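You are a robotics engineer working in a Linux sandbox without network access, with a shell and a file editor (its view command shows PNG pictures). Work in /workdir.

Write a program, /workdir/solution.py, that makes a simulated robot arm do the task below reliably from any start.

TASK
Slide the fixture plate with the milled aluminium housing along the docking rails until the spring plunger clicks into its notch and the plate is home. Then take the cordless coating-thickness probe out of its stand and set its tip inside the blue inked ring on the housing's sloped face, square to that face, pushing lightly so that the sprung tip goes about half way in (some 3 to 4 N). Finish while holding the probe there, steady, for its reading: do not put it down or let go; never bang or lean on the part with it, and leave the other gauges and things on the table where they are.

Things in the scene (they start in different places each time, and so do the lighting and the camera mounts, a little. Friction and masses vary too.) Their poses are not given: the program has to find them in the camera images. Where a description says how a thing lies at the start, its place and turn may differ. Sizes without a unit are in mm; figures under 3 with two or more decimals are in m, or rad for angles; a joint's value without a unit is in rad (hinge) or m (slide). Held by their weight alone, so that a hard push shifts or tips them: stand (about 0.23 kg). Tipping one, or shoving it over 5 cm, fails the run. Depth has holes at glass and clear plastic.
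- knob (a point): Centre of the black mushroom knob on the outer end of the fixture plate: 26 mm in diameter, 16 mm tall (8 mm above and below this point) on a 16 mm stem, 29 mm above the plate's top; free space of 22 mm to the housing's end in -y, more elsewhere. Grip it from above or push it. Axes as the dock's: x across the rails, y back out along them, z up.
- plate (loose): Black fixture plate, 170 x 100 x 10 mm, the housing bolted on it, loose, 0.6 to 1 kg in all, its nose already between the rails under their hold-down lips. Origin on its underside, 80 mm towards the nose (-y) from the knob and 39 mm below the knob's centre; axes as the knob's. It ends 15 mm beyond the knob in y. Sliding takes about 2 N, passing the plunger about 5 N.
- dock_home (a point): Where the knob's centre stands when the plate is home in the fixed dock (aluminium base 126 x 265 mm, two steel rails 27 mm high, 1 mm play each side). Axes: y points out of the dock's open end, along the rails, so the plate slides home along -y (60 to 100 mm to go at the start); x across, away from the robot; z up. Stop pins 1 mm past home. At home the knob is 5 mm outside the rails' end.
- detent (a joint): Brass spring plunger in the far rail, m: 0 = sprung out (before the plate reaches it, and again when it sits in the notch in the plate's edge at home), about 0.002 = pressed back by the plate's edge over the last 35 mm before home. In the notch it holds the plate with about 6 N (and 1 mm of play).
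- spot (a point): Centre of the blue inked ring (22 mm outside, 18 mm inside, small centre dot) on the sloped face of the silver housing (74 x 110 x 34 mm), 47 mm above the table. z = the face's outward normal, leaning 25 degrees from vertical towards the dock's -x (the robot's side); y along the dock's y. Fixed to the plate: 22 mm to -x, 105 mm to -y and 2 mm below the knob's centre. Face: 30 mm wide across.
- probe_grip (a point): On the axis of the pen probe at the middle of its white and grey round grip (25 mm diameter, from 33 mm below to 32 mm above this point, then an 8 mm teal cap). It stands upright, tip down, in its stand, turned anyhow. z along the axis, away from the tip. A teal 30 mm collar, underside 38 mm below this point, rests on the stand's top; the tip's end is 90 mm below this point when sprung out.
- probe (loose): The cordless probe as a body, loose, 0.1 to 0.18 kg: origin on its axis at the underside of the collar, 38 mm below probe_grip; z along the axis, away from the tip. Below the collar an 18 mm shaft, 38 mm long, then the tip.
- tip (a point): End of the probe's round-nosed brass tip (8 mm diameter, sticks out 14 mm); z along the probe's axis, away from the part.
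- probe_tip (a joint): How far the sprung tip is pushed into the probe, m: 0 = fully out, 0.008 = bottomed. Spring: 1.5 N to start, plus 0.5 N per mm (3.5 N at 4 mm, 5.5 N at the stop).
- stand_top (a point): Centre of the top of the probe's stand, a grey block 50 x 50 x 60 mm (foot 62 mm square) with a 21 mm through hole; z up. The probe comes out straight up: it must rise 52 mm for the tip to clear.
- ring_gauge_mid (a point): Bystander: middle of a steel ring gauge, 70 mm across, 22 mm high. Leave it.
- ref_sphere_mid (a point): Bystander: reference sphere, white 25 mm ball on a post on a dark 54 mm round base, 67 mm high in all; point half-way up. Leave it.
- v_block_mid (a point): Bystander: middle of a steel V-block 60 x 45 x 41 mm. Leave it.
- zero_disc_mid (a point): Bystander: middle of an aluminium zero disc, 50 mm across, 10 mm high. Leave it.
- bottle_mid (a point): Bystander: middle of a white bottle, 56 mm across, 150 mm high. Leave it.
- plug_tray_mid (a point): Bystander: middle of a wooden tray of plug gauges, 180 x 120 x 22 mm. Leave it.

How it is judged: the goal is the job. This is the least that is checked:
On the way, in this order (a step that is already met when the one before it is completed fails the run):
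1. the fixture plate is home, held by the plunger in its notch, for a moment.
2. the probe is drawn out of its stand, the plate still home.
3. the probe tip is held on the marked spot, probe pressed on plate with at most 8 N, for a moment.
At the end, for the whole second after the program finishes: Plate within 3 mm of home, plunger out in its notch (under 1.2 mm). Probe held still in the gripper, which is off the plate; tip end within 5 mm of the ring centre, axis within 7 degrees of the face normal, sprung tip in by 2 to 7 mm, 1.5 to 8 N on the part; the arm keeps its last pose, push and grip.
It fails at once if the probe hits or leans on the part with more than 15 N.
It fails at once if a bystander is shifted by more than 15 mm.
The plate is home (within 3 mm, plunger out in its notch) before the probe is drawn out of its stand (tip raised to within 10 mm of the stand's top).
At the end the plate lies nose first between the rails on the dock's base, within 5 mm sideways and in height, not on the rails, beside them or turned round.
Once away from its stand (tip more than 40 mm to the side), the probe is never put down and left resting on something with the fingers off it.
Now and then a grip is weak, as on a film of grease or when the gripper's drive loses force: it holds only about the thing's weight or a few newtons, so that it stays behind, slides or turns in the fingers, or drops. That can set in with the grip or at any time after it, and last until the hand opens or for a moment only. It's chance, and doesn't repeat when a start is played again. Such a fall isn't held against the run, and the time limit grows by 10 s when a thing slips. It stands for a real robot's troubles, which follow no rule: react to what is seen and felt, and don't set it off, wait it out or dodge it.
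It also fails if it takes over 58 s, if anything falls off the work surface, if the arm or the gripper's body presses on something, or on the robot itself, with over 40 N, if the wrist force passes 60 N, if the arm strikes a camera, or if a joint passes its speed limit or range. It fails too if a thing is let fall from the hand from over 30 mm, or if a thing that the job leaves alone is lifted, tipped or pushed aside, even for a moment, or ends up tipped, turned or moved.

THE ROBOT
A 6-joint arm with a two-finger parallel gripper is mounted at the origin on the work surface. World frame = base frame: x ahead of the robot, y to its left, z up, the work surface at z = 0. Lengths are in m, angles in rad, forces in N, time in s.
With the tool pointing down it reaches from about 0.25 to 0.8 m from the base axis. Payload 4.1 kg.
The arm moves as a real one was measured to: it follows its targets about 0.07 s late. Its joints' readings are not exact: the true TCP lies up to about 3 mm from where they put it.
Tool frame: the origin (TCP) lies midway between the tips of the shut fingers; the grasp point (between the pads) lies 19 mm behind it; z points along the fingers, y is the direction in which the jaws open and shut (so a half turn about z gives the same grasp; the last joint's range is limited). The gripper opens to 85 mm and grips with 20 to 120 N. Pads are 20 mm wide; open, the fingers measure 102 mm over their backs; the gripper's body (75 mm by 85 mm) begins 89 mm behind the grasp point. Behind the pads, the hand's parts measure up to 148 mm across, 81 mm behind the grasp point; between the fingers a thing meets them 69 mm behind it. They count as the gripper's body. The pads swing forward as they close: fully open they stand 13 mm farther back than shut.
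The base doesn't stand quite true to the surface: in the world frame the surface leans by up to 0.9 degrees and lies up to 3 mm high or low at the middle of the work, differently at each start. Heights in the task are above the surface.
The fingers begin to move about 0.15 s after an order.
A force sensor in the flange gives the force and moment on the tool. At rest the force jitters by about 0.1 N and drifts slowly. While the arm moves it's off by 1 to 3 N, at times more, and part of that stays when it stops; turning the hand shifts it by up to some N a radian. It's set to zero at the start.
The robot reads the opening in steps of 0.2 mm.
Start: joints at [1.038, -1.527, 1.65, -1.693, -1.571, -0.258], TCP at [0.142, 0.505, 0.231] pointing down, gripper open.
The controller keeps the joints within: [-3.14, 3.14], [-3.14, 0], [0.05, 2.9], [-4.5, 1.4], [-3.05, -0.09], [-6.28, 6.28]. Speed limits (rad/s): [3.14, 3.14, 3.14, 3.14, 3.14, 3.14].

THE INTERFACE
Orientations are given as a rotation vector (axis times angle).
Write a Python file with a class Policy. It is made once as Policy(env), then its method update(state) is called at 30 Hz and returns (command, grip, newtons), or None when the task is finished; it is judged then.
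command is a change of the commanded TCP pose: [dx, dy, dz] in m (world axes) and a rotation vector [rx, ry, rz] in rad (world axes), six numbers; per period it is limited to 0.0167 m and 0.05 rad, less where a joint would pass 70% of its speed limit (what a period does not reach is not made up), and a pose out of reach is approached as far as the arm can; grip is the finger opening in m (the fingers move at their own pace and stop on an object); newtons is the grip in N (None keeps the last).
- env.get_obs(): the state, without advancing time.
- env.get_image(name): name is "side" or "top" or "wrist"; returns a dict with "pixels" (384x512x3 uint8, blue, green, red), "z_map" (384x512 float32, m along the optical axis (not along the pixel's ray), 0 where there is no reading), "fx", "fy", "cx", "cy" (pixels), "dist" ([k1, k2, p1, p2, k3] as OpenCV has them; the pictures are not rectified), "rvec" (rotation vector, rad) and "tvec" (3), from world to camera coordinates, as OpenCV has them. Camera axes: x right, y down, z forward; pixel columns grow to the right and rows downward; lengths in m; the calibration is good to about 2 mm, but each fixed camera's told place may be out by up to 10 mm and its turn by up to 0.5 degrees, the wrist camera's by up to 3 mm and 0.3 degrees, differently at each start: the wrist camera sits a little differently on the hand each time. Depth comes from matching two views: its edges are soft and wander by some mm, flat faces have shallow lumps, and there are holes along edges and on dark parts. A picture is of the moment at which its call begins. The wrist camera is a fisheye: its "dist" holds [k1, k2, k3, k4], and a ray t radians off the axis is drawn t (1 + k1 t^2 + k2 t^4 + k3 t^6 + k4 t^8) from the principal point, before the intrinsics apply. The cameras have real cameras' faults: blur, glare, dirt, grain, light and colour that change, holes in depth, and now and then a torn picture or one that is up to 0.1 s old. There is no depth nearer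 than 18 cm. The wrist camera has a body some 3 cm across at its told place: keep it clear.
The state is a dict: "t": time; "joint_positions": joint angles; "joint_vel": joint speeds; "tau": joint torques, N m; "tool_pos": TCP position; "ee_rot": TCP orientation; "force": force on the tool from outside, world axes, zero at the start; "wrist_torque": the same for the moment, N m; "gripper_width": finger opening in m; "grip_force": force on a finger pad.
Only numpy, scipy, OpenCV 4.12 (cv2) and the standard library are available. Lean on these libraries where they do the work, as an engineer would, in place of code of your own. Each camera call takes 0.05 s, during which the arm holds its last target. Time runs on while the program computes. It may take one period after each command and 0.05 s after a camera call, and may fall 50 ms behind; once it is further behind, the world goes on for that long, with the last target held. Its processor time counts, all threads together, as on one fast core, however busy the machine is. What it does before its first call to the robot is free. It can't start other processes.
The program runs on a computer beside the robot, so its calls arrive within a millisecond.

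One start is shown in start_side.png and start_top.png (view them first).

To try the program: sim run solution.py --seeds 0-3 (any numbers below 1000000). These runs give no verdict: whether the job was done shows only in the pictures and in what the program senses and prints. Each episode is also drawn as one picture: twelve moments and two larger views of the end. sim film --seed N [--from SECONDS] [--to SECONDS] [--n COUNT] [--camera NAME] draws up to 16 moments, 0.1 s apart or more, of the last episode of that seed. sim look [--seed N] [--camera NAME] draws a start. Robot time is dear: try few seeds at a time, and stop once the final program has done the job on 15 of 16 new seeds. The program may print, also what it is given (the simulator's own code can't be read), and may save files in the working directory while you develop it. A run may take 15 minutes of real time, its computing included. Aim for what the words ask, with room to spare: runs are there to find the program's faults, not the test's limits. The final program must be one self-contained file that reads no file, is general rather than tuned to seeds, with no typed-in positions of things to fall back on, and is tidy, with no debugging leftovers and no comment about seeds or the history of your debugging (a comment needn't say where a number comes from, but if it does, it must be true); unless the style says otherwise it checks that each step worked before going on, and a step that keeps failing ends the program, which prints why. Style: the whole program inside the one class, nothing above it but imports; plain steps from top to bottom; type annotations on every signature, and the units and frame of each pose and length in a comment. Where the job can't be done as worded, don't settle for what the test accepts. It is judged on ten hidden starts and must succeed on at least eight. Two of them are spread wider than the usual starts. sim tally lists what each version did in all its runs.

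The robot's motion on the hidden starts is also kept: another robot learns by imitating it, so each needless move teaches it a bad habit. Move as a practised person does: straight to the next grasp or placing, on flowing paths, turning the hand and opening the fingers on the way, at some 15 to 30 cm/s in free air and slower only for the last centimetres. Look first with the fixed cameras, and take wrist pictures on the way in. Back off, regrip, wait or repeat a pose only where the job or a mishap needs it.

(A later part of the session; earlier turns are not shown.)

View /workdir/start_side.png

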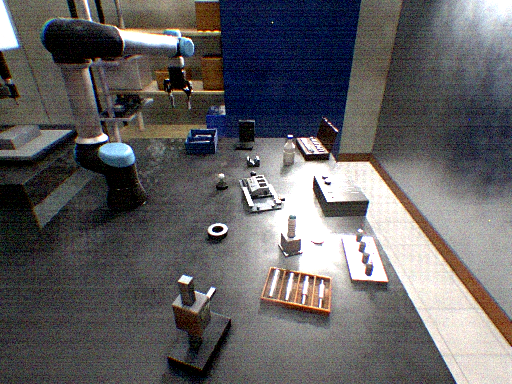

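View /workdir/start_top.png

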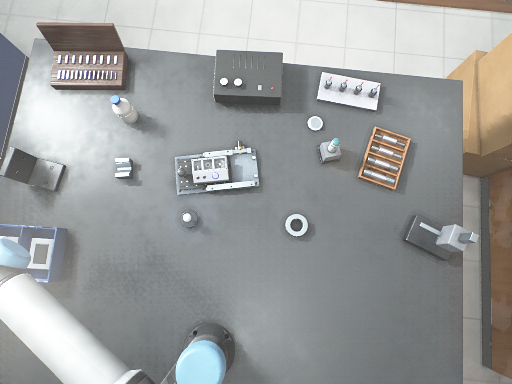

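```bash
cd /workdir; python3 - <<'E'
s=open('solution.py').read()
def between(a,b,new):
    global s
    i=s.index(a);j=s.index(b,i) if b else len(s);s=s[:i]+new+s[j:]
def rep(a,b):
    global s
    assert s.count(a)==1,(a,s.count(a)); s=s.replace(a,b)
rep("from typing import Any\n","from operator import itemgetter\nfrom typing import Any\n")
rep("        self.squeeze = 40.0  # N: commanded grip\n","")
rep('''        fading = self.held is not None and not self.grip_is_firm()
        return np.r_[self.velocity, self.spin] * self.PERIOD, self.opening, 100.0 if fading else self.squeeze''',
'''        squeeze = 100.0 if self.held is not None and not self.grip_is_firm() else 40.0  # N: harder if it fades
        return np.r_[self.velocity, self.spin] * self.PERIOD, self.opening, squeeze''')
rep('''        probe = self.seated  # probe pose, world
''','''        probe = self.seated = self.upright_at(self.seated[0, :2], self.table)  # probe pose, world
''')
between("        self.opening = 0.0\n        yield from self.cross_to(self.behind_knob","        rot = self.dock_turn() * self.PUSH_TURN\n",'''        self.opening = 0.0
        if not (yield from self.cross_to(self.behind_knob(0.11), self.dock_turn() * self.PUSH_TURN, 0.035)):
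            raise RuntimeError("something blocks the way to the knob")
        self.look_at_dock()
        yield from self.glide(self.behind_knob(0.05), self.dock_turn() * self.PUSH_TURN, 0.2, blend=0.02)
        if not any(self.look_at_dock() for _ in range(4)):
            raise RuntimeError("the wrist camera does not show the plate in its dock")

''')
rep("blend=0.005, limit=15.0)","blend=0.005)")
rep("limit: float = 25.0","limit: float = 15.0")
rep('''                speed = min(0.05 + 4 * max(self.dock[3] - left, 0), 0.12, 0.018 + 4 * max(left - 0.002, 0))  # m/s
''','''                meeting, arriving = max(self.dock[3] - left, 0), max(left - 0.002, 0)  # m from either end
                speed = min(0.05 + 4 * meeting, 0.12, 0.018 + 4 * arriving)  # m/s
''')
rep("        return self.look_at_dock(travel_only=True) and","        return any(self.look_at_dock(travel_only=True) for _ in range(3)) and")
between("        yield from self.cross_to(self.seated[0]","        grasp = self.seated[0]",'''        if not (yield from self.cross_to(self.seated[0] + 0.115 * self.UP, rot, 0.035)):
            raise RuntimeError("something blocks the way to the probe")
        has_height = self.look_at_seated_probe(with_height=True)
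        yield from self.glide(self.seated[0] + 0.085 * self.UP, rot, 0.2, blend=0.012)
        if not any(self.look_at_seated_probe(with_height=not has_height) for _ in range(4)):
            return False

''')
rep("            yield from self.let_go(0.045)\n        return False\n\n    def set_probe","            yield from self.let_go()\n        return False\n\n    def set_probe")
rep("            yield from self.let_go(0.045)","            yield from self.let_go()")
rep('''    def let_go(self, opening: float) -> Steps:
        """Open the fingers to `opening` (m)."""
        self.held, self.opening = None, opening
        for _ in range(30):
            if self.state["gripper_width"] > opening - 0.008:''','''    def let_go(self) -> Steps:
        """Open the fingers until they are clear of the probe."""
        self.held, self.opening = None, 0.046
        for _ in range(30):
            if self.state["gripper_width"] > 0.038:''')
rep('''                self.look_at_held_probe(self.env.get_image("wrist"))
                return True
''','''                return True
''')
rep("""            if firm == 3:
""","""            if firm == 3:  # the jaws centre the probe in the tool's y
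""")
between("    def press(self)","    def stands_right",'''    def press(self) -> Steps:
        """Feed the probe along the face's normal until its tip is half way in. True if it stays so.

        The force reading drifts as the arm moves. So the touch is found as the step that the spring's
        preload makes in it, and the tip's travel is measured from there.
        """
        expected, rot = self.aim(0.0)  # m, world: TCP when the tip should touch
        collar = self.held[0]  # m, tool
        if not (yield from self.glide(expected + 0.005 * self.normal, rot, 0.05, blend=0.003, limit=2.8)):
            self.look_at_held_probe(self.env.get_image("wrist"))
            if np.linalg.norm(self.held[0] - collar) > 0.004:  # it touched early, having slipped
                return False

        gaps, forces = [], []  # m short of the expected touch; N along the normal
        while True:
            gaps.append((self.state["tool_pos"] - expected) @ self.normal)
            forces.append(self.state["force"] @ self.normal)
            if not self.has_probe() or forces[-1] - min(forces) > 7.0 or gaps[-1] < -0.06:
                return False
            if len(forces) >= 9:
                means = np.convolve(forces, np.ones(4) / 4, "valid")
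                doubt = np.minimum((np.array(gaps[4:-4]) / 0.008) ** 2, 0.6)  # N: for steps far from the expected
                step = int(np.argmax(means[5:] - means[:-5] - doubt))
                free = means[step]  # N read just before the touch
                touch = expected + gaps[step + 4] * self.normal  # m, world: TCP when the tip touched
                felt = np.mean(forces[-3:]) - free  # N
                self.note("p", gap=gaps[-1], force=forces[-1], felt=felt, touch=gaps[step + 4])  # DEV
                if felt > 4.2 or (felt > 2.3 and (touch - self.pos) @ self.normal > self.HALF_IN):
                    return (yield from self.settle(touch, free, collar))
                if felt < 0.8 and gaps[-1] < -0.012:
                    return False
            off_line = np.cross(self.normal, np.cross(expected - self.pos, self.normal))  # m, world
            yield self.drive(5 * off_line - 0.01 * self.normal, np.zeros(3))

    def settle(self, touch: np.ndarray, free: float, collar: np.ndarray) -> Steps:
        """Check the pressed probe at rest, and make up for any slide in the fingers. True once it is right.

        `touch` (m, world), `free` (N) and `collar` (m, tool) are the TCP, the force reading along the
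        normal and the probe's collar as they were when the tip touched.
        """
        for _ in range(8):
            forces = []  # N on the part
            for _ in range(9):
                yield self.drive(np.zeros(3), np.zeros(3))
                forces.append(self.state["force"] @ self.normal - free)
            if not (self.has_probe() and self.stands_right()):
                return False
            force, fading = np.mean(forces[6:]), np.mean(forces[3:6]) - np.mean(forces[6:])  # N
            slid = (self.held[0] - collar) @ self.held[1]  # m back into the fingers
            by_travel = (touch - self.pos) @ self.normal - (slid if slid > 0.0012 else 0.0)  # m
            by_force = (force - 1.5) / 500  # m: the spring has 1.5 N preload and 500 N/m
            depth = by_force + np.clip(0.6 * (by_travel - by_force), -0.0015, 0.0015)  # m: the tip is in
            self.note("pressed", by_travel=by_travel, by_force=by_force, slid=slid)  # DEV
            if abs(depth - self.HALF_IN) < 0.0012 and fading < 0.4:
                print(f"Holding the probe with its tip {1000 * depth:.1f} mm in, at {force:.1f} N.")
                return True
            yield from self.glide(self.pos + (depth - self.HALF_IN) * self.normal, self.rot, 0.012, limit=5.0)
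        return False

''')
rep('''over what is in the way."""''','''over what is in the way.

        Returns False if it is blocked or loses the probe.
        """''')
rep('''            yield from self.glide(via, turn * self.rot, 0.28, blend=0.03 + 0.1 * share * length)
        yield from self.glide(goal, rot, 0.28, blend=blend)''','''            if not (yield from self.glide(via, turn * self.rot, 0.28, blend=0.03 + 0.1 * share * length)):
                return False
        return (yield from self.glide(goal, rot, 0.28, blend=blend))''')
between('''        depths = np.array([shot["z_map"]''',"    def intrinsics",'''        pixels = np.sort([shot["pixels"] for shot in shots], axis=0)
        depths = np.sort([shot["z_map"] for shot in shots], axis=0)  # m; the holes' zeros come first
        return dict(shots[0], pixels=pixels[1], z_map=np.where(depths[1] > 0, depths[1], depths[2]))

''')
rep('''        fit = least_squares(lambda dock: self.dock_relief(xy, dock, blur) - height, guess, loss="soft_l1",
                            f_scale=0.002, x_scale=[1, 1, 10, 1], ftol=1e-4, max_nfev=15)''','''
        def misfit(dock: np.ndarray) -> np.ndarray:  # m
            return self.dock_relief(xy, dock, blur) - height

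        fit = least_squares(misfit, guess, loss="soft_l1", f_scale=0.002, x_scale=[1, 1, 10, 1],
                            ftol=1e-4, max_nfev=15)''')
rep("min(matches, key=lambda match: match[0])","min(matches, key=itemgetter(0))")
s=s.replace("key=lambda option: option[0]","key=itemgetter(0)")
between("        guess = max(guesses, key=lambda","        probe, count = self.fit_probe(shot, points, guess, cap, np.array([[0.0, 1.0",'''        support = [np.exp(-(self.probe_distance(sample, guess) / 0.002) ** 2).sum()
                   * (1 - 3 * np.linalg.norm(guess[0] - self.held[0])) for guess in guesses]  # nearer ones win ties
        guess = guesses[int(np.argmax(support))]
''')
open('src.py','w').write(s)
E
cat > build.sh <<'E'
grep -v '# DEV' src.py | python3 -c "
import sys,re
s=sys.stdin.read();s=re.sub(r'\n\n\n+(    )',r'\n\n\1',s);open('solution.py','w').write(s)"
cat src.py harness.py > dev.py; cat dev.py drop.py > devdrop.py
E
sh build.sh; awk 'length>120{print FILENAME": "FNR": "length}' solution.py; cat solution.py | sed -n 1,400p
```

```bash
cd /workdir; sed -n '401,$p' solution.py
```

```text
solution.py: 594: 123
solution.py: 828: 126
from collections.abc import Generator
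from operator import itemgetter
from typing import Any

import cv2
import numpy as np
from scipy.linalg import null_space
from scipy.ndimage import gaussian_filter, map_coordinates
from scipy.optimize import least_squares
from scipy.spatial import cKDTree
from scipy.spatial.transform import Rotation


class Policy:
    """Push the fixture plate home, then hold the probe's tip on the inked ring.

    Lengths are in m, angles in rad and forces in N unless a comment says otherwise.
    Frames: "world" is the robot's base frame and "tool" the TCP's. "Dock" has the dock's axes and
    its origin on the table under the knob's home. A "height" is measured from the table.
    A probe pose is a 2 x 3 array: the centre of the collar's underside (m) and the unit axis,
    which points away from the tip.
    Each step is a generator that yields one command per control period.
    """

    Steps = Generator[tuple, None, Any]

    PERIOD = 1 / 30  # s
    UP = np.array([0.0, 0.0, 1.0])  # unit z, any frame
    HAND_DOWN = Rotation.from_euler("x", np.pi)  # tool in dock: fingers down, camera on the far side

    SPOT = np.array([-0.022, -0.105, 0.047])  # m, dock: ring centre with the plate home
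    FACE = Rotation.from_euler("y", np.radians(-25))  # sloped face in dock, z along its normal
    RELIEF_CORNER = np.array([-0.12, -0.22])  # m, dock x, y: first cell of the 1 mm height models
    COARSE, FINE = 0.004, 0.0015  # m: blur of the height models, for top and wrist depth

    # The hand leans over the plate as it pushes, which keeps it clear of things behind the knob.
    PUSH_TURN = Rotation.from_euler("x", np.radians(18)) * HAND_DOWN  # tool in dock
    PUSH_POINT = np.array([0.0, 0.0235, 0.040])  # m, dock: TCP touching the knob at home

    TIP = -0.052  # m, along the probe's axis: end of the sprung-out tip
    CAP = 0.070  # m, along the probe's axis: middle of the teal cap
    STAND_TOP = 0.060  # m, height
    # m, probe frame: radius, start and end along the axis of the cylinders that make up the probe
    PROBE_PARTS = np.array([[4, -52, -38], [9, -38, 0], [15, 0, 5], [12.5, 5, 72], [10, 72, 75.5],
                            [6, 75.5, 78]]) / 1000
    HALF_IN = 0.004  # m: half the sprung tip's travel

    def __init__(self, env: Any) -> None:
        self.env = env
        self.velocity = np.zeros(3)  # m/s, world: of the commanded TCP
        self.spin = np.zeros(3)  # rad/s, world: of the commanded TCP
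        self.opening = 0.0  # m: commanded finger opening
        self.held: np.ndarray | None = None  # probe pose, tool; None while the hand is empty
        self.rays: dict[float, np.ndarray] = {}  # per camera: each pixel's ray at unit depth
        self.reliefs = {blur: self.draw_reliefs(blur) for blur in (self.COARSE, self.FINE)}
        self.steps = self.job()

    def update(self, state: dict) -> tuple | None:
        self.state = state
        try:
            return next(self.steps, None)
        except RuntimeError as error:
            print(f"Stopped at {state['t']:.1f} s: {error}")
            return None

    # ---------------------------------------------------------------- the job

    def job(self) -> Steps:
        self.pos = np.array(self.state["tool_pos"])  # m, world: commanded TCP
        self.rot = Rotation.from_rotvec(self.state["ee_rot"])  # commanded tool in world
        self.survey()

        for stop_force in (11.0, 17.0, 23.0):  # N
            if (yield from self.push_plate_home(stop_force)):
                break
        else:
            raise RuntimeError("the plate will not slide home")

        probe = self.seated = self.upright_at(self.seated[0, :2], self.table)  # probe pose, world
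        for _ in range(5):
            if probe is self.seated:
                taken = yield from self.draw_probe_from_stand()
            else:
                taken = yield from self.pick_up_fallen_probe(probe)
            if taken and (yield from self.set_probe_on_spot()):
                return
            probe = yield from self.search_for_probe()
        raise RuntimeError("the probe keeps slipping out of the fingers")

    def survey(self) -> None:
        """Find the table, the dock, the probe and whatever stands in the way, with the top camera."""
        wrist = self.env.get_image("wrist")
        to_camera = Rotation.from_rotvec(wrist["rvec"])
        # Tool to wrist camera (rad, m): put into a wrist picture, it gives results in the tool frame.
        self.mount = {"rvec": (to_camera * self.rot).as_rotvec(),
                      "tvec": to_camera.apply(self.pos) + wrist["tvec"]}
        self.cloud(wrist)

        for _ in range(3):
            top = self.steady_top_picture()
            points = self.cloud(top)  # m, world
            reach = np.hypot(points[..., 0], points[..., 1])  # m from the base axis
            work = (reach > 0.25) & (reach < 0.9) & (points[..., 0] > 0.15)
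            self.table = self.fit_table(points[work][::9])
            height = self.height(points)  # m
            work &= cv2.dilate((height > 0.19).astype(np.uint8), np.ones((13, 13))) == 0  # not the arm
            self.obstacles = np.c_[points[work, :2], height[work]][height[work] > 0.02]  # m: world x, y, height
            self.dock, dock_fit = self.find_dock(points[work])
            stand, stand_fit = self.find_stand(top, points, work)
            self.seated = self.upright_at(stand, self.table)  # probe pose in its stand, world
            if dock_fit > 0.5 and stand_fit > 0.17:
                return
        raise RuntimeError("the top camera does not show both the dock and the probe")

    def push_plate_home(self, stop_force: float) -> Steps:
        """Push the knob with the shut fingers until the stop pins resist with `stop_force` (N). True if home."""
        self.opening = 0.0
        if not (yield from self.cross_to(self.behind_knob(0.11), self.dock_turn() * self.PUSH_TURN, 0.035)):
            raise RuntimeError("something blocks the way to the knob")
        self.look_at_dock()
        yield from self.glide(self.behind_knob(0.05), self.dock_turn() * self.PUSH_TURN, 0.2, blend=0.02)
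        if not any(self.look_at_dock() for _ in range(4)):
            raise RuntimeError("the wrist camera does not show the plate in its dock")

        rot = self.dock_turn() * self.PUSH_TURN
        out = self.dock_turn().apply([0, 1, 0])  # world: along the rails, away from home
        if (yield from self.glide(self.behind_knob(0.0), rot, 0.15, blend=0.005)):
            home = self.on_dock(self.PUSH_POINT)  # m, world
            free = self.state["force"].copy()
            while True:
                left = (self.pos - home) @ out  # m still to go
                force = (self.state["force"] - free) @ out
                if force > (stop_force if left < 0.003 else 25.0) or left < -0.012:
                    break
                meeting, arriving = max(self.dock[3] - left, 0), max(left - 0.002, 0)  # m from either end
                speed = min(0.05 + 4 * meeting, 0.12, 0.018 + 4 * arriving)  # m/s
                yield self.drive(-speed * out + 8 * (home + left * out - self.pos), np.zeros(3))

        self.velocity[:] = 0.0
        yield from self.glide(self.pos + 0.012 * out + 0.075 * self.UP, rot, 0.2, blend=0.03)
        return any(self.look_at_dock(travel_only=True) for _ in range(3)) and self.dock[3] < 0.0018

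    def draw_probe_from_stand(self) -> Steps:
        """Grip the upright probe from above and draw it out. True if it is in the hand."""
        rot = self.dock_turn() * self.HAND_DOWN
        self.opening = 0.06
        if not (yield from self.cross_to(self.seated[0] + 0.115 * self.UP, rot, 0.035)):
            raise RuntimeError("something blocks the way to the probe")
        has_height = self.look_at_seated_probe(with_height=True)
        yield from self.glide(self.seated[0] + 0.085 * self.UP, rot, 0.2, blend=0.012)
        if not any(self.look_at_seated_probe(with_height=not has_height) for _ in range(4)):
            return False

        grasp = self.seated[0] + 0.012 * self.seated[1]  # m, world: fingertips a little above the collar
        for _ in range(3):
            if not (yield from self.glide(grasp, rot, 0.15, limit=12.0)):
                return False
            if (yield from self.close_on_probe(self.seated)):
                gripped = self.held[0, 2]  # m, tool z of the collar
                yield from self.glide(grasp + 0.06 * self.seated[1], rot, 0.15, blend=0.025)
                seen = self.look_at_held_probe(self.env.get_image("wrist"))
                slid = self.held[0, 2] - gripped  # m out of the fingers
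                if seen and slid < 0.006 and self.grip_is_firm():
                    yield from self.glide(grasp + (0.09 + slid) * self.seated[1], rot, 0.2, blend=0.02)
                    stand = np.linalg.norm(self.obstacles[:, :2] - grasp[:2], axis=1) < 0.055
                    self.obstacles[stand, 2] = np.minimum(self.obstacles[stand, 2], self.STAND_TOP)
                    return True
                # The tip is still in the stand's hole: seat the probe again before letting go.
                print("The probe slips in the fingers: gripping again.")
                seat = grasp + np.clip(slid, 0.002, 0.04) * self.seated[1]  # m, world
                yield from self.glide(seat, rot, 0.06, limit=6.0)
            yield from self.let_go()
        return False

    def set_probe_on_spot(self) -> Steps:
        """Carry the probe to the ring and press it on. True once it stands right, False if it is lost."""
        self.spot = self.on_dock(self.SPOT)  # m, world
        self.normal = (self.dock_turn() * self.FACE).apply(self.UP)  # world: out of the face
        yield from self.cross_to(*self.aim(0.06), 0.11)
        self.look_at_held_probe(self.env.get_image("wrist"))

        for _ in range(4):
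            for gap, blend, speed in ((0.055, 0.015, 0.25), (0.02, 0.012, 0.1)):  # m, m, m/s
                yield from self.glide(*self.aim(gap), speed, blend=blend, limit=8.0)
                if not self.has_probe():
                    return False
                shot = self.env.get_image("wrist")
                seen = self.look_at_held_probe(shot)
                yield self.drive(self.velocity, self.spin)
                seen &= self.look_at_spot(shot)
            if seen and (yield from self.press()):
                return True
            if not self.has_probe():
                return False
            print("The probe does not stand right: setting it on again.")
        raise RuntimeError("the probe cannot be held square on the ring")

    def press(self) -> Steps:
        """Feed the probe along the face's normal until its tip is half way in. True if it stays so.

        The force reading drifts as the arm moves. So the touch is found as the step that the spring's
        preload makes in it, and the tip's travel is measured from there.
        """
        expected, rot = self.aim(0.0)  # m, world: TCP when the tip should touch
        collar = self.held[0]  # m, tool
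        if not (yield from self.glide(expected + 0.005 * self.normal, rot, 0.05, blend=0.003, limit=2.8)):
            self.look_at_held_probe(self.env.get_image("wrist"))
            if np.linalg.norm(self.held[0] - collar) > 0.004:  # it touched early, having slipped
                return False

        gaps, forces = [], []  # m short of the expected touch; N along the normal
        while True:
            gaps.append((self.state["tool_pos"] - expected) @ self.normal)
            forces.append(self.state["force"] @ self.normal)
            if not self.has_probe() or forces[-1] - min(forces) > 7.0 or gaps[-1] < -0.06:
                return False
            if len(forces) >= 9:
                means = np.convolve(forces, np.ones(4) / 4, "valid")
                doubt = np.minimum((np.array(gaps[4:-4]) / 0.008) ** 2, 0.6)  # N: for steps far from the expected
                step = int(np.argmax(means[5:] - means[:-5] - doubt))
                free = means[step]  # N read just before the touch
                touch = expected + gaps[step + 4] * self.normal  # m, world: TCP when the tip touched
                felt = np.mean(forces[-3:]) - free  # N
                if felt > 4.2 or (felt > 2.3 and (touch - self.pos) @ self.normal > self.HALF_IN):
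                    return (yield from self.settle(touch, free, collar))
                if felt < 0.8 and gaps[-1] < -0.012:
                    return False
            off_line = np.cross(self.normal, np.cross(expected - self.pos, self.normal))  # m, world
            yield self.drive(5 * off_line - 0.01 * self.normal, np.zeros(3))

    def settle(self, touch: np.ndarray, free: float, collar: np.ndarray) -> Steps:
        """Check the pressed probe at rest, and make up for any slide in the fingers. True once it is right.

        `touch` (m, world), `free` (N) and `collar` (m, tool) are the TCP, the force reading along the
        normal and the probe's collar as they were when the tip touched.
        """
        for _ in range(8):
            forces = []  # N on the part
            for _ in range(9):
                yield self.drive(np.zeros(3), np.zeros(3))
                forces.append(self.state["force"] @ self.normal - free)
            if not (self.has_probe() and self.stands_right()):
                return False
            force, fading = np.mean(forces[6:]), np.mean(forces[3:6]) - np.mean(forces[6:])  # N
            slid = (self.held[0] - collar) @ self.held[1]  # m back into the fingers
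            by_travel = (touch - self.pos) @ self.normal - (slid if slid > 0.0012 else 0.0)  # m
            by_force = (force - 1.5) / 500  # m: the spring has 1.5 N preload and 500 N/m
            depth = by_force + np.clip(0.6 * (by_travel - by_force), -0.0015, 0.0015)  # m: the tip is in
            if abs(depth - self.HALF_IN) < 0.0012 and fading < 0.4:
                print(f"Holding the probe with its tip {1000 * depth:.1f} mm in, at {force:.1f} N.")
                return True
            yield from self.glide(self.pos + (depth - self.HALF_IN) * self.normal, self.rot, 0.012, limit=5.0)
        return False

    def stands_right(self) -> bool:
        """Check in a wrist picture that the probe is on the ring's centre and square to the face."""
        if not any(self.look_at_held_probe(self.env.get_image("wrist")) for _ in range(3)):
            return False
        collar, axis = self.rot.apply(self.held)  # world, relative to the TCP
        miss = self.pos + collar + self.TIP * axis - self.spot  # m, world: to the sprung-out tip's end
        aside = np.linalg.norm(np.cross(miss, self.normal))  # m
        tilt = np.arccos(np.clip(axis @ self.normal, -1, 1))  # rad
        print(f"The tip is {1000 * aside:.1f} mm from the ring's centre, {np.degrees(tilt):.1f} degrees off square.")
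        return aside < 0.0035 and tilt < np.radians(5)

    # ---------------------------------------------------------------- after a mishap

    def search_for_probe(self) -> Steps:
        """Look down from above for the lost probe. Returns its pose in world, once it lies still."""
        print("The probe is not in the hand: looking for it.")
        self.held, self.opening = None, 0.085
        lost_at = self.pos[:2].copy()  # m, world
        rot = self.dock_turn() * self.HAND_DOWN
        yield from self.glide(np.r_[lost_at, max(self.pos[2], 0.21)], self.rot, 0.25, blend=0.04)
        for shift in ([-0.06, 0.0], [-0.18, 0.0], [-0.1, 0.2], [-0.1, -0.2], [0.1, 0.0]):  # m, world
            view = lost_at + shift
            view *= np.clip(np.linalg.norm(view), 0.3, 0.7) / np.linalg.norm(view)
            yield from self.glide(np.r_[view, 0.22], rot, 0.3)
            if self.look_at_seated_probe(with_height=False):
                return self.seated
            before, misses = None, 0
            for _ in range(20):
                yield from self.hold(0.2)
                probe = self.find_probe(self.env.get_image("wrist"))
                if probe is None:
                    misses += 1
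                    if misses == 2:
                        break
                elif before is not None and np.linalg.norm(probe[0] - before[0]) < 0.003:
                    return probe
                before = probe
        raise RuntimeError("the probe was lost and cannot be found")

    def pick_up_fallen_probe(self, probe: np.ndarray) -> Steps:
        """Pick up the probe where it lies (pose in world). True if it is in the hand."""
        grasp, rot, self.opening = self.plan_grasp(probe)
        yield from self.glide(grasp + 0.13 * self.UP, rot, 0.3, blend=0.03)
        yield from self.glide(grasp - 0.06 * rot.apply(self.UP), rot, 0.2)
        yield from self.hold(0.1)
        probe = self.find_probe(self.env.get_image("wrist"))
        if probe is None or abs(probe[1] @ rot.apply([0, 1, 0])) > 0.5:
            return False
        grasp, rot, self.opening = self.plan_grasp(probe)
        yield from self.glide(grasp - 0.03 * rot.apply(self.UP), rot, 0.15, blend=0.008)
        if not (yield from self.glide(grasp, rot, 0.05, limit=8.0)):
            yield from self.glide(self.state["tool_pos"] + 0.004 * self.UP, rot, 0.05)
        if not (yield from self.close_on_probe(probe)):
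            yield from self.let_go()
            return False
        yield from self.glide(self.pos + 0.09 * self.UP, rot, 0.2, blend=0.02)
        self.look_at_held_probe(self.env.get_image("wrist"))
        return self.has_probe()

    def plan_grasp(self, probe: np.ndarray) -> tuple[np.ndarray, Rotation, float]:
        """Choose the grasp of a fallen probe (pose in world) that keeps clear of what lies around it.

        The hand slants towards the tip, so that the tip can later be set on the part from above.
        Returns the TCP (m, world), the tool in world and the finger opening (m).
        """
        collar, axis = probe
        heading = Rotation.from_euler("z", np.arctan2(-axis[1], -axis[0]))
        around = self.scene[np.linalg.norm(self.scene - collar, axis=1) < 0.2]
        around = around[self.probe_distance(around, probe) > 0.006]  # m, world
        options = []
        for bend in np.radians([55, 68, 80]):  # between the fingers and the probe
            rot = heading * Rotation.from_euler("y", -max(np.arccos(axis[2]) - bend, 0.0)) * self.HAND_DOWN
            forward = rot.apply(self.UP)  # world: along the fingers
            for along in (0.032, 0.045, 0.022, 0.056):  # m from the collar
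                centre = collar + along * axis  # m, world
                grasp = centre + forward * np.clip((self.height(centre) - 0.0085) / -forward[2], 0.002, 0.008)
                wrist = np.linalg.norm((grasp - 0.33 * forward)[:2])  # m from the base axis, on the way in
                cramped = max(0.23 - wrist, wrist - 0.82, 0.0)  # m: too near the shoulder, or out of reach
                x, y, z = rot.inv().apply(around - grasp).T  # m, tool
                hand = ((z < -0.04) & (np.abs(x) < 0.022)) | ((z < -0.1) & (np.abs(x) < 0.045))
                for opening in (0.046, 0.035):
                    fingers = (z < 0.002) & (np.abs(x) < 0.014) & (np.abs(y) < opening / 2 + 0.011)
                    hits = np.count_nonzero(fingers | (hand & (np.abs(y) < 0.07)))
                    options.append((max(hits, 30) + 1e5 * cramped, grasp, rot, opening))  # a few hits are strays
        return min(options, key=itemgetter(0))[1:]

    # ---------------------------------------------------------------- the hand

    def close_on_probe(self, probe: np.ndarray) -> Steps:
        """Shut the fingers on the probe (pose in world). True if they hold it firmly."""
        self.opening = 0.0
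        firm = 0
        for _ in range(30):
            yield self.drive(np.zeros(3), np.zeros(3))
            firm = firm + 1 if self.grip_is_firm() else 0
            if firm == 3:  # the jaws centre the probe in the tool's y
                self.held = self.rot.inv().apply([probe[0] - self.pos, probe[1]]) * [1, 0, 1]
                return True
        return False

    def let_go(self) -> Steps:
        """Open the fingers until they are clear of the probe."""
        self.held, self.opening = None, 0.046
        for _ in range(30):
            if self.state["gripper_width"] > 0.038:
                return
            yield self.drive(np.zeros(3), np.zeros(3))

    def has_probe(self) -> bool:
        return 0.019 < self.state["gripper_width"] < 0.034

    def grip_is_firm(self) -> bool:
        return self.has_probe() and self.state["grip_force"] > 25.0

    # ---------------------------------------------------------------- motion

    def drive(self, velocity: np.ndarray, spin: np.ndarray) -> tuple:
        """One period's command towards a velocity (m/s, world) and spin (rad/s, world), eased in."""
        for now, wanted, acceleration in ((self.velocity, velocity, 1.2), (self.spin, spin, 6.0)):
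            change = wanted - now
            now += change * min(1.0, acceleration * self.PERIOD / (np.linalg.norm(change) + 1e-12))
        self.pos = self.pos + self.velocity * self.PERIOD
        self.rot = Rotation.from_rotvec(self.spin * self.PERIOD) * self.rot
        squeeze = 100.0 if self.held is not None and not self.grip_is_firm() else 40.0  # N: harder if it fades
        return np.r_[self.velocity, self.spin] * self.PERIOD, self.opening, squeeze

    def hold(self, seconds: float) -> Steps:
        for _ in range(round(seconds / self.PERIOD)):
            yield self.drive(np.zeros(3), np.zeros(3))

    def glide(self, goal: np.ndarray, rot: Rotation, speed: float, blend: float = 0.0, limit: float = 15.0) -> Steps:
        """Move to a TCP pose (m, world) at up to `speed` (m/s).

        Within `blend` (m) of the goal it hands over, still moving, so that the next move rounds the
        corner. Returns False if it is resisted with more than `limit` (N) or loses the probe.
        """
        free = self.state["force"].copy()
        while True:
            way, turn = goal - self.pos, (rot * self.rot.inv()).as_rotvec()
            if abs(self.state["joint_positions"][5] + turn @ self.rot.apply(self.UP)) > 5.5:
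                turn *= 1 - 2 * np.pi / np.linalg.norm(turn)  # the long way round keeps the last joint in range
            distance, angle = np.linalg.norm(way), np.linalg.norm(turn)
            if distance < max(blend, 0.0004) and angle < max(4 * blend, 0.003):
                return True
            if self.held is not None and not self.has_probe():
                return False
```

```text
            if (free - self.state["force"]) @ way > limit * distance:
                self.velocity[:], self.spin[:] = 0.0, 0.0
                return False
            if np.linalg.norm(self.pos - self.state["tool_pos"]) > 0.08:
                raise RuntimeError("the arm cannot follow its path")
            pace = min(speed, np.sqrt(1.4 * distance + 0.05 ** 2) - 0.05)  # m/s, braking at 0.7 m/s^2
            rate = min(1.2, np.sqrt(7.0 * angle + 0.25 ** 2) - 0.25)  # rad/s, braking at 3.5 rad/s^2
            time_left = max(distance / (pace + 1e-9), angle / (rate + 1e-9))
            yield self.drive(way / time_left, turn / time_left)

    def cross_to(self, goal: np.ndarray, rot: Rotation, blend: float) -> Steps:
        """Travel to within `blend` (m) of a TCP pose (m, world), or above it, over what is in the way.

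        Returns False if it is blocked or loses the probe.
        """
        hang = 0.0  # m: how far the probe's tip reaches beyond the TCP
        if self.held is not None:
            hang = np.linalg.norm(self.held[0] + self.TIP * self.held[1])
        way = (goal - self.pos)[:2]  # m, world
        length = np.linalg.norm(way) + 1e-6
        offsets = self.obstacles[:, :2] - self.pos[:2]  # m, world
        along = np.clip(offsets @ way / length, 0, length)  # m along the way
        near = np.linalg.norm(offsets - along[:, None] * way / length, axis=1) < 0.07
        needed = self.obstacles[near, 2] + hang + 0.03 + self.pos[2] - self.height(self.pos)  # m, world z
        goal = np.r_[goal[:2], needed.max(initial=goal[2])]
        reached = np.maximum(along[near] - 0.07, 0) / length  # share of the way at which each is met
        too_high = needed > self.pos[2] + np.maximum(reached * (goal[2] - self.pos[2]), 0) + 0.012
        if too_high.any():
            share = np.min(reached[too_high] * (goal[2] - self.pos[2]) / (needed[too_high] - self.pos[2]))
            via = np.r_[self.pos[:2] + share * way, goal[2]]  # m, world
            turn = Rotation.from_rotvec(share * (rot * self.rot.inv()).as_rotvec())
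            if not (yield from self.glide(via, turn * self.rot, 0.28, blend=0.03 + 0.1 * share * length)):
                return False
        return (yield from self.glide(goal, rot, 0.28, blend=blend))

    # ---------------------------------------------------------------- poses

    def table_turn(self) -> Rotation:
        """The table's lean in world."""
        return Rotation.from_rotvec([self.table[1], -self.table[0], 0.0])

    def dock_turn(self) -> Rotation:
        """The dock's axes in world."""
        return self.table_turn() * Rotation.from_euler("z", self.dock[2])

    def on_dock(self, point: np.ndarray) -> np.ndarray:
        """A point (m), from dock to world."""
        return self.dock_turn().apply(point) + np.r_[self.dock[:2], self.table @ np.r_[self.dock[:2], 1]]

    def height(self, points: np.ndarray) -> np.ndarray:
        """Heights (m) of points (m, world)."""
        return points[..., 2] - points[..., :2] @ self.table[:2] - self.table[2]

    def behind_knob(self, above: float) -> np.ndarray:
        """The TCP (m, world) `above` (m) the start of the push, which is 9 mm short of the knob."""
        return self.on_dock(self.PUSH_POINT + [0.0, self.dock[3] + 0.009, above])

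    def upright_at(self, xy: np.ndarray, table: np.ndarray) -> np.ndarray:
        """The pose (world) of the probe in a stand at xy (m, world) on a table plane (m, world)."""
        return np.array([np.r_[xy, table @ np.r_[xy, 1] + self.STAND_TOP], self.table_turn().apply(self.UP)])

    def aim(self, gap: float) -> tuple[np.ndarray, Rotation]:
        """The TCP pose (m, world) that holds the probe square to the face, its tip `gap` (m) off the ring."""
        collar, axis = self.held  # tool
        across = self.dock_turn().apply([0, -1, 0])  # world: the jaws open along the rails
        rot = Rotation.align_vectors([self.normal, across], [axis, [0, 1, 0]], weights=[np.inf, 1])[0]
        return self.spot + gap * self.normal - rot.apply(collar + self.TIP * axis), rot

    # ---------------------------------------------------------------- pictures

    def steady_top_picture(self) -> dict:
        """Three top pictures merged, against grain, tears and holes."""
        shots = [self.env.get_image("top") for _ in range(3)]
        pixels = np.sort([shot["pixels"] for shot in shots], axis=0)
        depths = np.sort([shot["z_map"] for shot in shots], axis=0)  # m; the holes' zeros come first
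        return dict(shots[0], pixels=pixels[1], z_map=np.where(depths[1] > 0, depths[1], depths[2]))

    def intrinsics(self, shot: dict) -> np.ndarray:
        return np.array([[shot["fx"], 0, shot["cx"]], [0, shot["fy"], shot["cy"]], [0, 0, 1]])

    def unproject(self, shot: dict, pixels: np.ndarray) -> np.ndarray:
        """The rays of pixels, in the camera's frame at unit depth."""
        undistort = cv2.fisheye.undistortPoints if len(shot["dist"]) == 4 else cv2.undistortPoints
        flat = undistort(pixels.reshape(-1, 1, 2), self.intrinsics(shot), shot["dist"]).reshape(pixels.shape)
        return np.concatenate([flat, np.ones_like(flat[..., :1])], axis=-1)

    def project(self, shot: dict, points: np.ndarray) -> np.ndarray:
        """The pixels of points (m, the picture's frame) in a wrist picture."""
        pixels, _ = cv2.fisheye.projectPoints(points.reshape(-1, 1, 3).astype(float), shot["rvec"], shot["tvec"],
                                              self.intrinsics(shot), shot["dist"])
        return pixels.reshape(*points.shape[:-1], 2).astype(np.float32)

    def sight(self, shot: dict, pixel: np.ndarray) -> tuple[np.ndarray, np.ndarray]:
        """The camera's place (m) and a pixel's unit ray, in the picture's frame."""
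        turn = cv2.Rodrigues(shot["rvec"])[0]
        ray = turn.T @ self.unproject(shot, pixel)
        return -turn.T @ shot["tvec"], ray / np.linalg.norm(ray)

    def ray_at_height(self, shot: dict, pixel: np.ndarray, height: float) -> np.ndarray:
        """The point (m, world) at `height` (m) on a pixel's ray."""
        eye, ray = self.sight(shot, pixel)
        return eye + ray * (height - self.height(eye)) / (self.height(eye + ray) - self.height(eye))

    def cloud(self, shot: dict) -> np.ndarray:
        """Each pixel's point (m, the picture's frame); NaN where there is no depth."""
        if shot["fx"] not in self.rays:
            rows, columns = np.indices(shot["z_map"].shape, dtype=np.float32)
            self.rays[shot["fx"]] = self.unproject(shot, np.dstack([columns, rows]))
        depth = np.where(shot["z_map"] > 0, shot["z_map"], np.nan).astype(np.float32)
        turn = cv2.Rodrigues(shot["rvec"])[0]
        return cv2.transform(self.rays[shot["fx"]] * depth[..., None], np.c_[turn.T, -turn.T @ shot["tvec"]])

    def points_near(self, shot: dict, centre: np.ndarray, radius: float) -> np.ndarray:
        """A picture's points within `radius` (m) of `centre` (all m, the picture's frame)."""
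        points = self.cloud(shot).reshape(-1, 3)
        offsets = points - centre.astype(np.float32)
        return points[np.einsum("ij,ij->i", offsets, offsets) < radius ** 2]

    def fit_table(self, points: np.ndarray) -> np.ndarray:
        """The table's plane z = a x + b y + c (m, world) among points (m, world)."""
        points = points[np.abs(points[:, 2]) < 0.05]
        if len(points) < 100:
            raise RuntimeError("the table is not in view")
        basis = np.c_[points[:, :2], np.ones(len(points))]
        plane = np.array([0.0, 0.0, np.percentile(points[:, 2], 30)])
        for band in (0.012, 0.007, 0.005, 0.004, 0.004):  # m
            flat = np.abs(points[:, 2] - basis @ plane) < band
            plane = np.linalg.lstsq(basis[flat], points[flat, 2], rcond=None)[0]
        return plane

    # ---------------------------------------------------------------- seeing the dock
    # A dock pose is [x, y, yaw, travel]: the knob's home (m, world), the dock's turn about z (rad)
    # and how far the plate still is from home (m).

    def draw_reliefs(self, blur: float) -> tuple[np.ndarray, np.ndarray]:
        """Height models (m) of the dock and of the plate at home, on a 1 mm grid, blurred by `blur` (m)."""
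        x, y = np.mgrid[-120:120, -220:160] + 0.5  # mm, dock, as are the figures below

        def box(left: float, right: float, front: float, back: float) -> np.ndarray:
            return (x > left) & (x < right) & (y > front) & (y < back)

        dock = 10.0 * box(-63, 63, -168, 97)  # base
        dock[np.hypot(np.abs(x) - 57, y + 5) < 6] = 22  # the rails' rounded ends
        dock[box(-63, -46, -155, -5) | box(46, 63, -155, -5)] = 27  # rails
        dock[box(46, 51, -143, -95)] = 10  # gap in the far lip
        dock[box(51, 63, -143, -95) | box(63, 90, -126, -114)] = 21  # plunger
        dock[np.hypot(np.abs(x) - 30, y + 161) < 5] = 23  # stop pins
        housing = np.minimum(54, 47 + (x + 22) * np.tan(np.radians(25)))
        plate = np.where(box(-37, 37, -145, -35), housing, 20.0 * box(-50, 50, -155, 15))
        plate[box(0, 31, -65, -41) | box(0, 31, -99, -71) | box(0, 31, -139, -105)] = 41  # pockets
        plate[np.hypot(x, y) < 13] = 55  # knob
        return gaussian_filter(dock / 1000, blur * 1000), gaussian_filter(plate / 1000, blur * 1000)

    def dock_relief(self, xy: np.ndarray, dock: np.ndarray, blur: float) -> np.ndarray:
        """The heights (m) that a dock pose predicts at xy (m, world)."""
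        cos, sin = np.cos(dock[2]), np.sin(dock[2])
        local = (xy - dock[:2]) @ np.array([[cos, -sin], [sin, cos]])  # m, dock
        cells = (1000 * (local - self.RELIEF_CORNER) - 0.5).T
        fixed, plate = self.reliefs[blur]
        return np.maximum(map_coordinates(fixed, cells, order=1),
                          map_coordinates(plate, cells - [[0], [1000 * dock[3]]], order=1))

    def fit_dock(self, points: np.ndarray, guess: np.ndarray, blur: float) -> tuple[np.ndarray, float]:
        """Refine a dock pose on points (m, world). Also returns the share of them that it explains."""
        local = Rotation.from_euler("z", -guess[2]).apply(points - np.r_[guess[:2], 0])  # m, dock
        on_dock = (np.abs(local[:, 0]) < 0.078) & (np.abs(local[:, 1] + 0.03) < 0.155)
        points = points[on_dock & (self.height(points) < 0.062)]
        if len(points) < 500:
            return guess, 0.0
        points = points[np.random.default_rng(0).permutation(len(points))[:3500]]
        xy, height = points[:, :2].astype(float), self.height(points)

        def misfit(dock: np.ndarray) -> np.ndarray:  # m
            return self.dock_relief(xy, dock, blur) - height

        fit = least_squares(misfit, guess, loss="soft_l1", f_scale=0.002, x_scale=[1, 1, 10, 1],
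                            ftol=1e-4, max_nfev=15)
        return fit.x, float(np.mean(np.abs(fit.fun) < 0.005))

    def find_dock(self, points: np.ndarray) -> tuple[np.ndarray, float]:
        """Search the whole table's points (m, world) for the dock. Returns what fit_dock does."""
        cell = 0.005  # m
        edges = np.arange(0.05, 1.0, cell), np.arange(-0.7, 0.7, cell)  # m, world x and y
        height = np.clip(self.height(points), 0, 0.08)
        total = np.histogram2d(points[:, 0], points[:, 1], edges, weights=height)[0]
        count = np.histogram2d(points[:, 0], points[:, 1], edges)[0]
        relief = (gaussian_filter(total, 0.7) / (gaussian_filter(count, 0.7) + 0.01)).astype(np.float32)
        window = np.mgrid[-34:35, -34:35].reshape(2, -1).T * cell  # m, world, about the template's middle
        matches = []
        for yaw in np.radians(np.arange(-60, 61, 6)):
            pose = np.r_[-0.03 * np.sin(yaw), 0.03 * np.cos(yaw), yaw, 0.08]
            template = self.dock_relief(window, pose, self.COARSE).reshape(69, 69).astype(np.float32)
            footprint = cv2.dilate((template > 0.004).astype(np.uint8), np.ones((3, 3)))
            misfit, _, (column, row), _ = cv2.minMaxLoc(cv2.matchTemplate(relief, template, cv2.TM_SQDIFF, mask=footprint))
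            pose[:2] += np.array([edges[0][row], edges[1][column]]) + 34.5 * cell
            matches.append((misfit / footprint.sum(), pose))
        return self.fit_dock(points, min(matches, key=itemgetter(0))[1], self.COARSE)

    def look_at_dock(self, travel_only: bool = False) -> bool:
        """Update the dock pose and the table from a wrist picture. True if the picture fits.

        After the push, with `travel_only`, just the plate's distance from home is taken over.
        """
        points = self.points_near(self.env.get_image("wrist"), self.on_dock(np.zeros(3)), 0.22)[::3]
        table, self.table = self.table, self.fit_table(points[::5])
        guess = self.dock.copy()
        if travel_only:
            guess[3] = max((self.pos - self.on_dock(self.PUSH_POINT)) @ self.dock_turn().apply([0, 1, 0]) - 0.005, 0)
        dock, share = self.fit_dock(points, self.fit_dock(points, guess, self.COARSE)[0], self.FINE)
        fits = share > 0.72
        if travel_only or not fits:
            self.table, dock[:3] = table, self.dock[:3]
        self.dock = dock if fits else guess
        return fits

    def look_at_spot(self, shot: dict) -> bool:
        """Update the ring's centre from a wrist picture. True if the ring or the housing was made out."""
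        face = self.dock_turn() * self.FACE
        points = self.points_near(shot, self.spot, 0.14)  # m, world
        local = face.inv().apply(points - self.spot)  # m, face frame, from the ring
        on_face = (np.abs(local[:, 0]) < 0.008) & (np.abs(local[:, 1] - 0.012) < 0.04) & (np.abs(local[:, 2]) < 0.012)
        if np.count_nonzero(on_face) < 30:
            return False
        rise = np.median(local[on_face, 2])  # m along the normal

        # The face is redrawn flat at 0.5 mm a pixel and searched for a blue ring of 10 mm radius.
        grid = np.moveaxis(np.mgrid[-60:61, -60:61], 0, -1) * 0.0005  # m, face frame
        flat = face.apply(np.c_[grid.reshape(-1, 2), np.full(121 ** 2, rise)]).reshape(121, 121, 3) + self.spot
        colour = cv2.remap(shot["pixels"], self.project(shot, flat), None, cv2.INTER_LINEAR).astype(np.float32)
        ink = (colour[..., 0] - colour[..., 1:].mean(-1)) / (colour[..., 0] + 30)
        radius = np.linalg.norm(grid[34:87, 34:87], axis=-1)  # m
        ring = np.exp(-((radius - 0.01) / 0.0014) ** 2).astype(np.float32)
        _, score, _, (column, row) = cv2.minMaxLoc(cv2.matchTemplate(ink, ring, cv2.TM_CCOEFF_NORMED))
        if score > 0.45:
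            self.spot = flat[row + 26, column + 26]
            return True

        # Glare can wash the ink out; the ring's place on the housing is known as well.
        points = points[::2] - rise * self.normal
        dock, share = self.fit_dock(points, self.fit_dock(points, self.dock, self.COARSE)[0], self.FINE)
        if share > 0.72:
            self.dock = dock
            self.spot = self.on_dock(self.SPOT + [0, dock[3], 0]) + rise * self.normal
        return share > 0.72

    # ---------------------------------------------------------------- seeing the probe

    def tealness(self, shot: dict) -> np.ndarray:
        """How teal each pixel is, from 0 to about 0.5, whatever the light's colour and strength."""
        colour = cv2.GaussianBlur(shot["pixels"].astype(np.float32), (0, 0), 1.0)
        grey = np.median(colour[::8, ::8].reshape(-1, 3), axis=0) + 1
        blue, green, red = cv2.split(cv2.transform(colour, np.diag(grey.mean() / grey)))
        return np.maximum(np.minimum(blue, green) - red - 0.5 * np.maximum(blue - green, 0), 0) / (green + 20)

    def find_stand(self, shot: dict, points: np.ndarray, usable: np.ndarray) -> tuple[np.ndarray, float]:
        """Find the upright probe in a top picture and its points (m, world): tall, slim, alone and teal.

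        Returns its xy (m, world) and a score, to which shape and colour each add up to about 0.25.
        """
        height, teal = self.height(points), cv2.GaussianBlur(self.tealness(shot), (0, 0), 2.0)
        tall = cv2.morphologyEx((usable & (height > 0.09)).astype(np.uint8), cv2.MORPH_CLOSE, np.ones((5, 5)))
        count, labels = cv2.connectedComponents(tall)
        best = (np.zeros(2), 0.0)
        for label in range(1, count):
            blob = (labels == label) & usable
            area = np.sum((shot["z_map"][blob] / shot["fx"]) ** 2)  # m^2
            if area < 1e-4 or not 0.11 < (top := np.percentile(height[blob], 90)) < 0.155:
                continue
            xy = np.median(points[blob & (height > top - 0.015), :2], axis=0)  # m, world
            around = usable & (np.abs(np.linalg.norm(points[..., :2] - xy, axis=-1) - 0.052) < 0.01)
            alone = around.any() and np.median(height[around]) < 0.012
            score = 0.25 * alone * np.exp(-(np.log(area / 6.5e-4) / 0.7) ** 2) + teal[blob].max()
            if score > best[1]:
                best = (xy, score)
        return best

    def find_cap(self, shot: dict, ends: np.ndarray) -> np.ndarray | None:
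        """The cap's pixel in a wrist picture, sought about the line between `ends` (m, the picture's frame)."""
        start, end = self.project(shot, ends).round().astype(int).tolist()
        teal = self.tealness(shot)
        teal *= cv2.line(np.zeros(teal.shape, np.uint8), start, end, 1, 76)
        level = cv2.blur(teal, (11, 11)).max()
        if level < 0.035:
            return None
        mask = cv2.morphologyEx((teal > 0.45 * level).astype(np.uint8), cv2.MORPH_OPEN, np.ones((5, 5)))
        blobs = cv2.findContours(mask, cv2.RETR_EXTERNAL, cv2.CHAIN_APPROX_SIMPLE)[0]
        if not blobs:
            return None
        moments = cv2.moments(cv2.convexHull(max(blobs, key=cv2.contourArea)))
        if not 120 < moments["m00"] < 2200:  # pixels
            return None
        return np.array([moments["m10"], moments["m01"]]) / moments["m00"]

    def probe_distance(self, points: np.ndarray, probe: np.ndarray) -> np.ndarray:
        """Signed distances (m) of points (m) from the surface of a probe posed in the same frame."""
        along = (points - probe[0]) @ probe[1]
        radial = np.linalg.norm(points - probe[0] - along[:, None] * probe[1], axis=1)
        radius, start, end = self.PROBE_PARTS.T[..., None]
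        side, face = radial - radius, np.maximum(start - along, along - end)
        outside = np.hypot(np.maximum(side, 0), np.maximum(face, 0)).min(axis=0)
        return np.where(outside > 0, outside, side[(face <= 0).argmax(axis=0), np.arange(len(points))])

    def fit_probe(self, shot: dict, points: np.ndarray, guess: np.ndarray, cap: np.ndarray | None,
                  hinges: np.ndarray) -> tuple[np.ndarray, int]:
        """Refine a probe pose on points (m) and on the cap's pixel, all in the picture's frame.

        The probe may turn only about the unit axes in `hinges`. Also returns how many points it explains.
        """
        def pose(change: np.ndarray) -> np.ndarray:
            return np.array([guess[0] + change[:3], Rotation.from_rotvec(10 * change[3:] @ hinges).apply(guess[1])])

        def misfit(change: np.ndarray, near: np.ndarray) -> np.ndarray:
            probe = pose(change)
            surface = self.probe_distance(near, probe)
            surface = surface / np.sqrt(1 + (surface / 0.002) ** 2) / np.sqrt(len(near) + 1)  # strays count little
            off_sight = np.zeros(3) if cap is None else np.cross(probe[0] + self.CAP * probe[1] - eye, ray)
            return 1000 * np.r_[surface, 0.3 * off_sight, 0.01 * change]

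        if cap is not None:
            eye, ray = self.sight(shot, cap)
        change = np.zeros(3 + len(hinges))
        for margin in (0.005, 0.0025):  # m
            near = points[self.probe_distance(points, pose(change)) < margin]
            near = near[::len(near) // 500 + 1].astype(float)
            change = least_squares(misfit, change, args=(near,), x_scale=0.002, ftol=1e-3, max_nfev=12).x
        probe = pose(change)
        return probe, int(np.count_nonzero(np.abs(self.probe_distance(points, probe)) < 0.002))

    def look_at_seated_probe(self, with_height: bool) -> bool:
        """Update the pose of the probe in its stand from a wrist picture. True if it was made out.

        A late picture is out along the hand's motion, so the height is taken only while the hand
        moves level, and the last word on x and y comes while it moves down.
        """
        shot = self.env.get_image("wrist")
        points = self.points_near(shot, self.seated[0], 0.2)  # m, world
        if len(points) < 5000:
            return False
        table = self.fit_table(points[::15])
        guess = self.upright_at(self.seated[0, :2], table)
        offsets = points - guess[0]  # m, world
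        on_cap = (np.linalg.norm(offsets[:, :2], axis=1) < 0.045) & (np.abs(offsets[:, 2] - self.CAP - 0.003) < 0.009)
        if np.count_nonzero(on_cap) < 20:
            return False
        guess[0, :2] = np.median(points[on_cap, :2], axis=0)
        points = points[(np.linalg.norm(offsets[:, :2], axis=1) < 0.06) & (offsets[:, 2] > 0.012)]
        cap = self.find_cap(shot, guess[0] + np.outer([self.CAP, self.CAP], guess[1]))
        probe, count = self.fit_probe(shot, points, guess, cap, np.zeros((0, 3)))
        if count < 60:
            return False
        self.seated[0] = np.r_[probe[0, :2], guess[0, 2] if with_height else self.seated[0, 2]]
        return True

    def look_at_held_probe(self, shot: dict) -> bool:
        """Update the probe's pose in the tool frame from a wrist picture. True if it was made out."""
        shot = dict(shot, **self.mount)
        column = int(self.project(shot, np.zeros(3))[0])
        points = np.ascontiguousarray(self.cloud(shot)[:, column - 40:column + 40])  # m, tool
        normals = np.cross(cv2.Sobel(points, -1, 1, 0), cv2.Sobel(points, -1, 0, 1))
        end_on = np.abs(normals @ self.held[1]) > 0.75 * np.linalg.norm(normals, axis=-1)  # the stand, the part
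        between_fingers = np.abs(points[..., 1] - self.held[0, 1]) < 0.009
        points = points[between_fingers & ~end_on & (np.linalg.norm(points - self.held[0], axis=-1) < 0.11)]

        # Between flat pads the probe can only turn about the jaws' axis or slide along its own.
        # Seen end-on, its cap shows the slide; seen from the side, its outline in depth does.
        cap = None
        if self.held[1, 2] < -0.85:
            cap = self.find_cap(shot, self.held[0] + np.outer([self.CAP, self.CAP - 0.04], self.held[1]))
        pivot = self.held[0] + self.held[1] * ((-0.012 * self.UP - self.held[0]) @ self.held[1])  # m, tool
        guesses = []
        for turn in Rotation.from_euler("y", np.radians(np.arange(-45, 46, 3))):
            collar, axis = pivot + turn.apply(self.held[0] - pivot), turn.apply(self.held[1])  # tool
            slides = [0.0, -0.005, 0.005, -0.012, -0.02, -0.03]  # m along the axis
            if cap is not None:
                eye, ray = self.sight(shot, cap)
                along = np.linalg.lstsq(np.c_[axis, -ray], eye - collar, rcond=None)[0][0]  # m
                slides = [np.clip(along - self.CAP, -0.06, 0.06)]
            guesses += [np.array([collar + slide * axis, axis]) for slide in slides]
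        sample = points[::len(points) // 300 + 1]
        support = [np.exp(-(self.probe_distance(sample, guess) / 0.002) ** 2).sum()
                   * (1 - 3 * np.linalg.norm(guess[0] - self.held[0])) for guess in guesses]  # nearer ones win ties
        guess = guesses[int(np.argmax(support))]
        probe, count = self.fit_probe(shot, points, guess, cap, np.array([[0.0, 1.0, 0.0]]))
        if count < 60:
            return False
        self.held = probe
        return True

    def find_probe(self, shot: dict) -> np.ndarray | None:
        """Search a wrist picture for the probe, however it lies. Returns its pose in world, if seen."""
        points = self.cloud(shot)  # m, world
        height = self.height(points)  # m
        raised = (height > 0.008) & (height < 0.16) & (np.hypot(points[..., 0], points[..., 1]) < 0.95)
        raised &= shot["z_map"] > 0.21  # not the fingers
        self.scene = points[raised]  # m, world
        tealness = cv2.GaussianBlur(self.tealness(shot), (0, 0), 1.2)
        teal = tealness * raised
        rows, columns = np.nonzero((teal == cv2.dilate(teal, np.ones((15, 15)))) & (teal > 0.025))
        tree = cKDTree(self.scene)

        def likeness(collars: np.ndarray, axes: np.ndarray, ray: np.ndarray) -> np.ndarray:
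            """How well probe poses (world), seen along `ray`, match the picture: at best about 1.3."""
            side = np.cross(axes, ray)
            side /= np.linalg.norm(side, axis=1, keepdims=True)
            front = np.cross(axes, side)

            def at(along: float, radius: float, angle: float) -> np.ndarray:  # mm, mm, rad; gives m, world
                return collars + (along * axes + radius * (np.cos(angle) * front + np.sin(angle) * side)) / 1000

            def filled(samples: list) -> np.ndarray:
                return np.exp(-(tree.query(samples, distance_upper_bound=0.01)[0] / 0.004) ** 2).mean(axis=0)

            skin = [at(along, 9 if along < 0 else 12.5, angle)
                    for along in (-33, -21, -9, 15, 40, 62) for angle in (-0.6, 0.0, 0.6)]
            air = [at(92, 9, 0.0), at(-62, 9, 0.0), at(35, 23, -1.1), at(35, 23, 1.1)]
            bands = self.project(shot, np.array([at(2.5, 15, 0.0), at(73, 9, 0.0)]))
            colour = map_coordinates(tealness, [bands[..., 1], bands[..., 0]], order=1)
            return filled(skin) - 0.5 * filled(air) + np.minimum(2 * colour, 0.15).sum(axis=0)

        # Each teal patch is tried as the cap and as the collar, with the probe pointing every way.
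        headings, slopes = np.radians(np.mgrid[0:360:4, -24:91:6]).reshape(2, -1)
        all_axes = np.c_[np.cos(headings) * np.cos(slopes), np.sin(headings) * np.cos(slopes), np.sin(slopes)]
        best = (0.85, None)
        for index in np.argsort(-teal[rows, columns])[:5]:
            _, ray = self.sight(shot, np.array([columns[index], rows[index]], float))
            for along, radius in ((0.073, 0.008), (0.0025, 0.014)):  # m
                collars = points[rows[index], columns[index]] + radius * ray - along * all_axes  # m, world
                above = np.minimum(self.height(collars + self.TIP * all_axes), self.height(collars + self.CAP * all_axes)) > 0
                if not above.any():
                    continue
                choice = np.argmax(likeness(collars[above], all_axes[above], ray))
                guess = np.array([collars[above][choice], all_axes[above][choice]])
                near = self.scene[tree.query_ball_point(guess[0], 0.095)]
                probe, _ = self.fit_probe(shot, near, guess, None, null_space(guess[1:]).T)
                score = likeness(probe[:1], probe[1:], ray)[0]
                if score > best[0]:
                    best = (score, probe)
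        return best[1]
```

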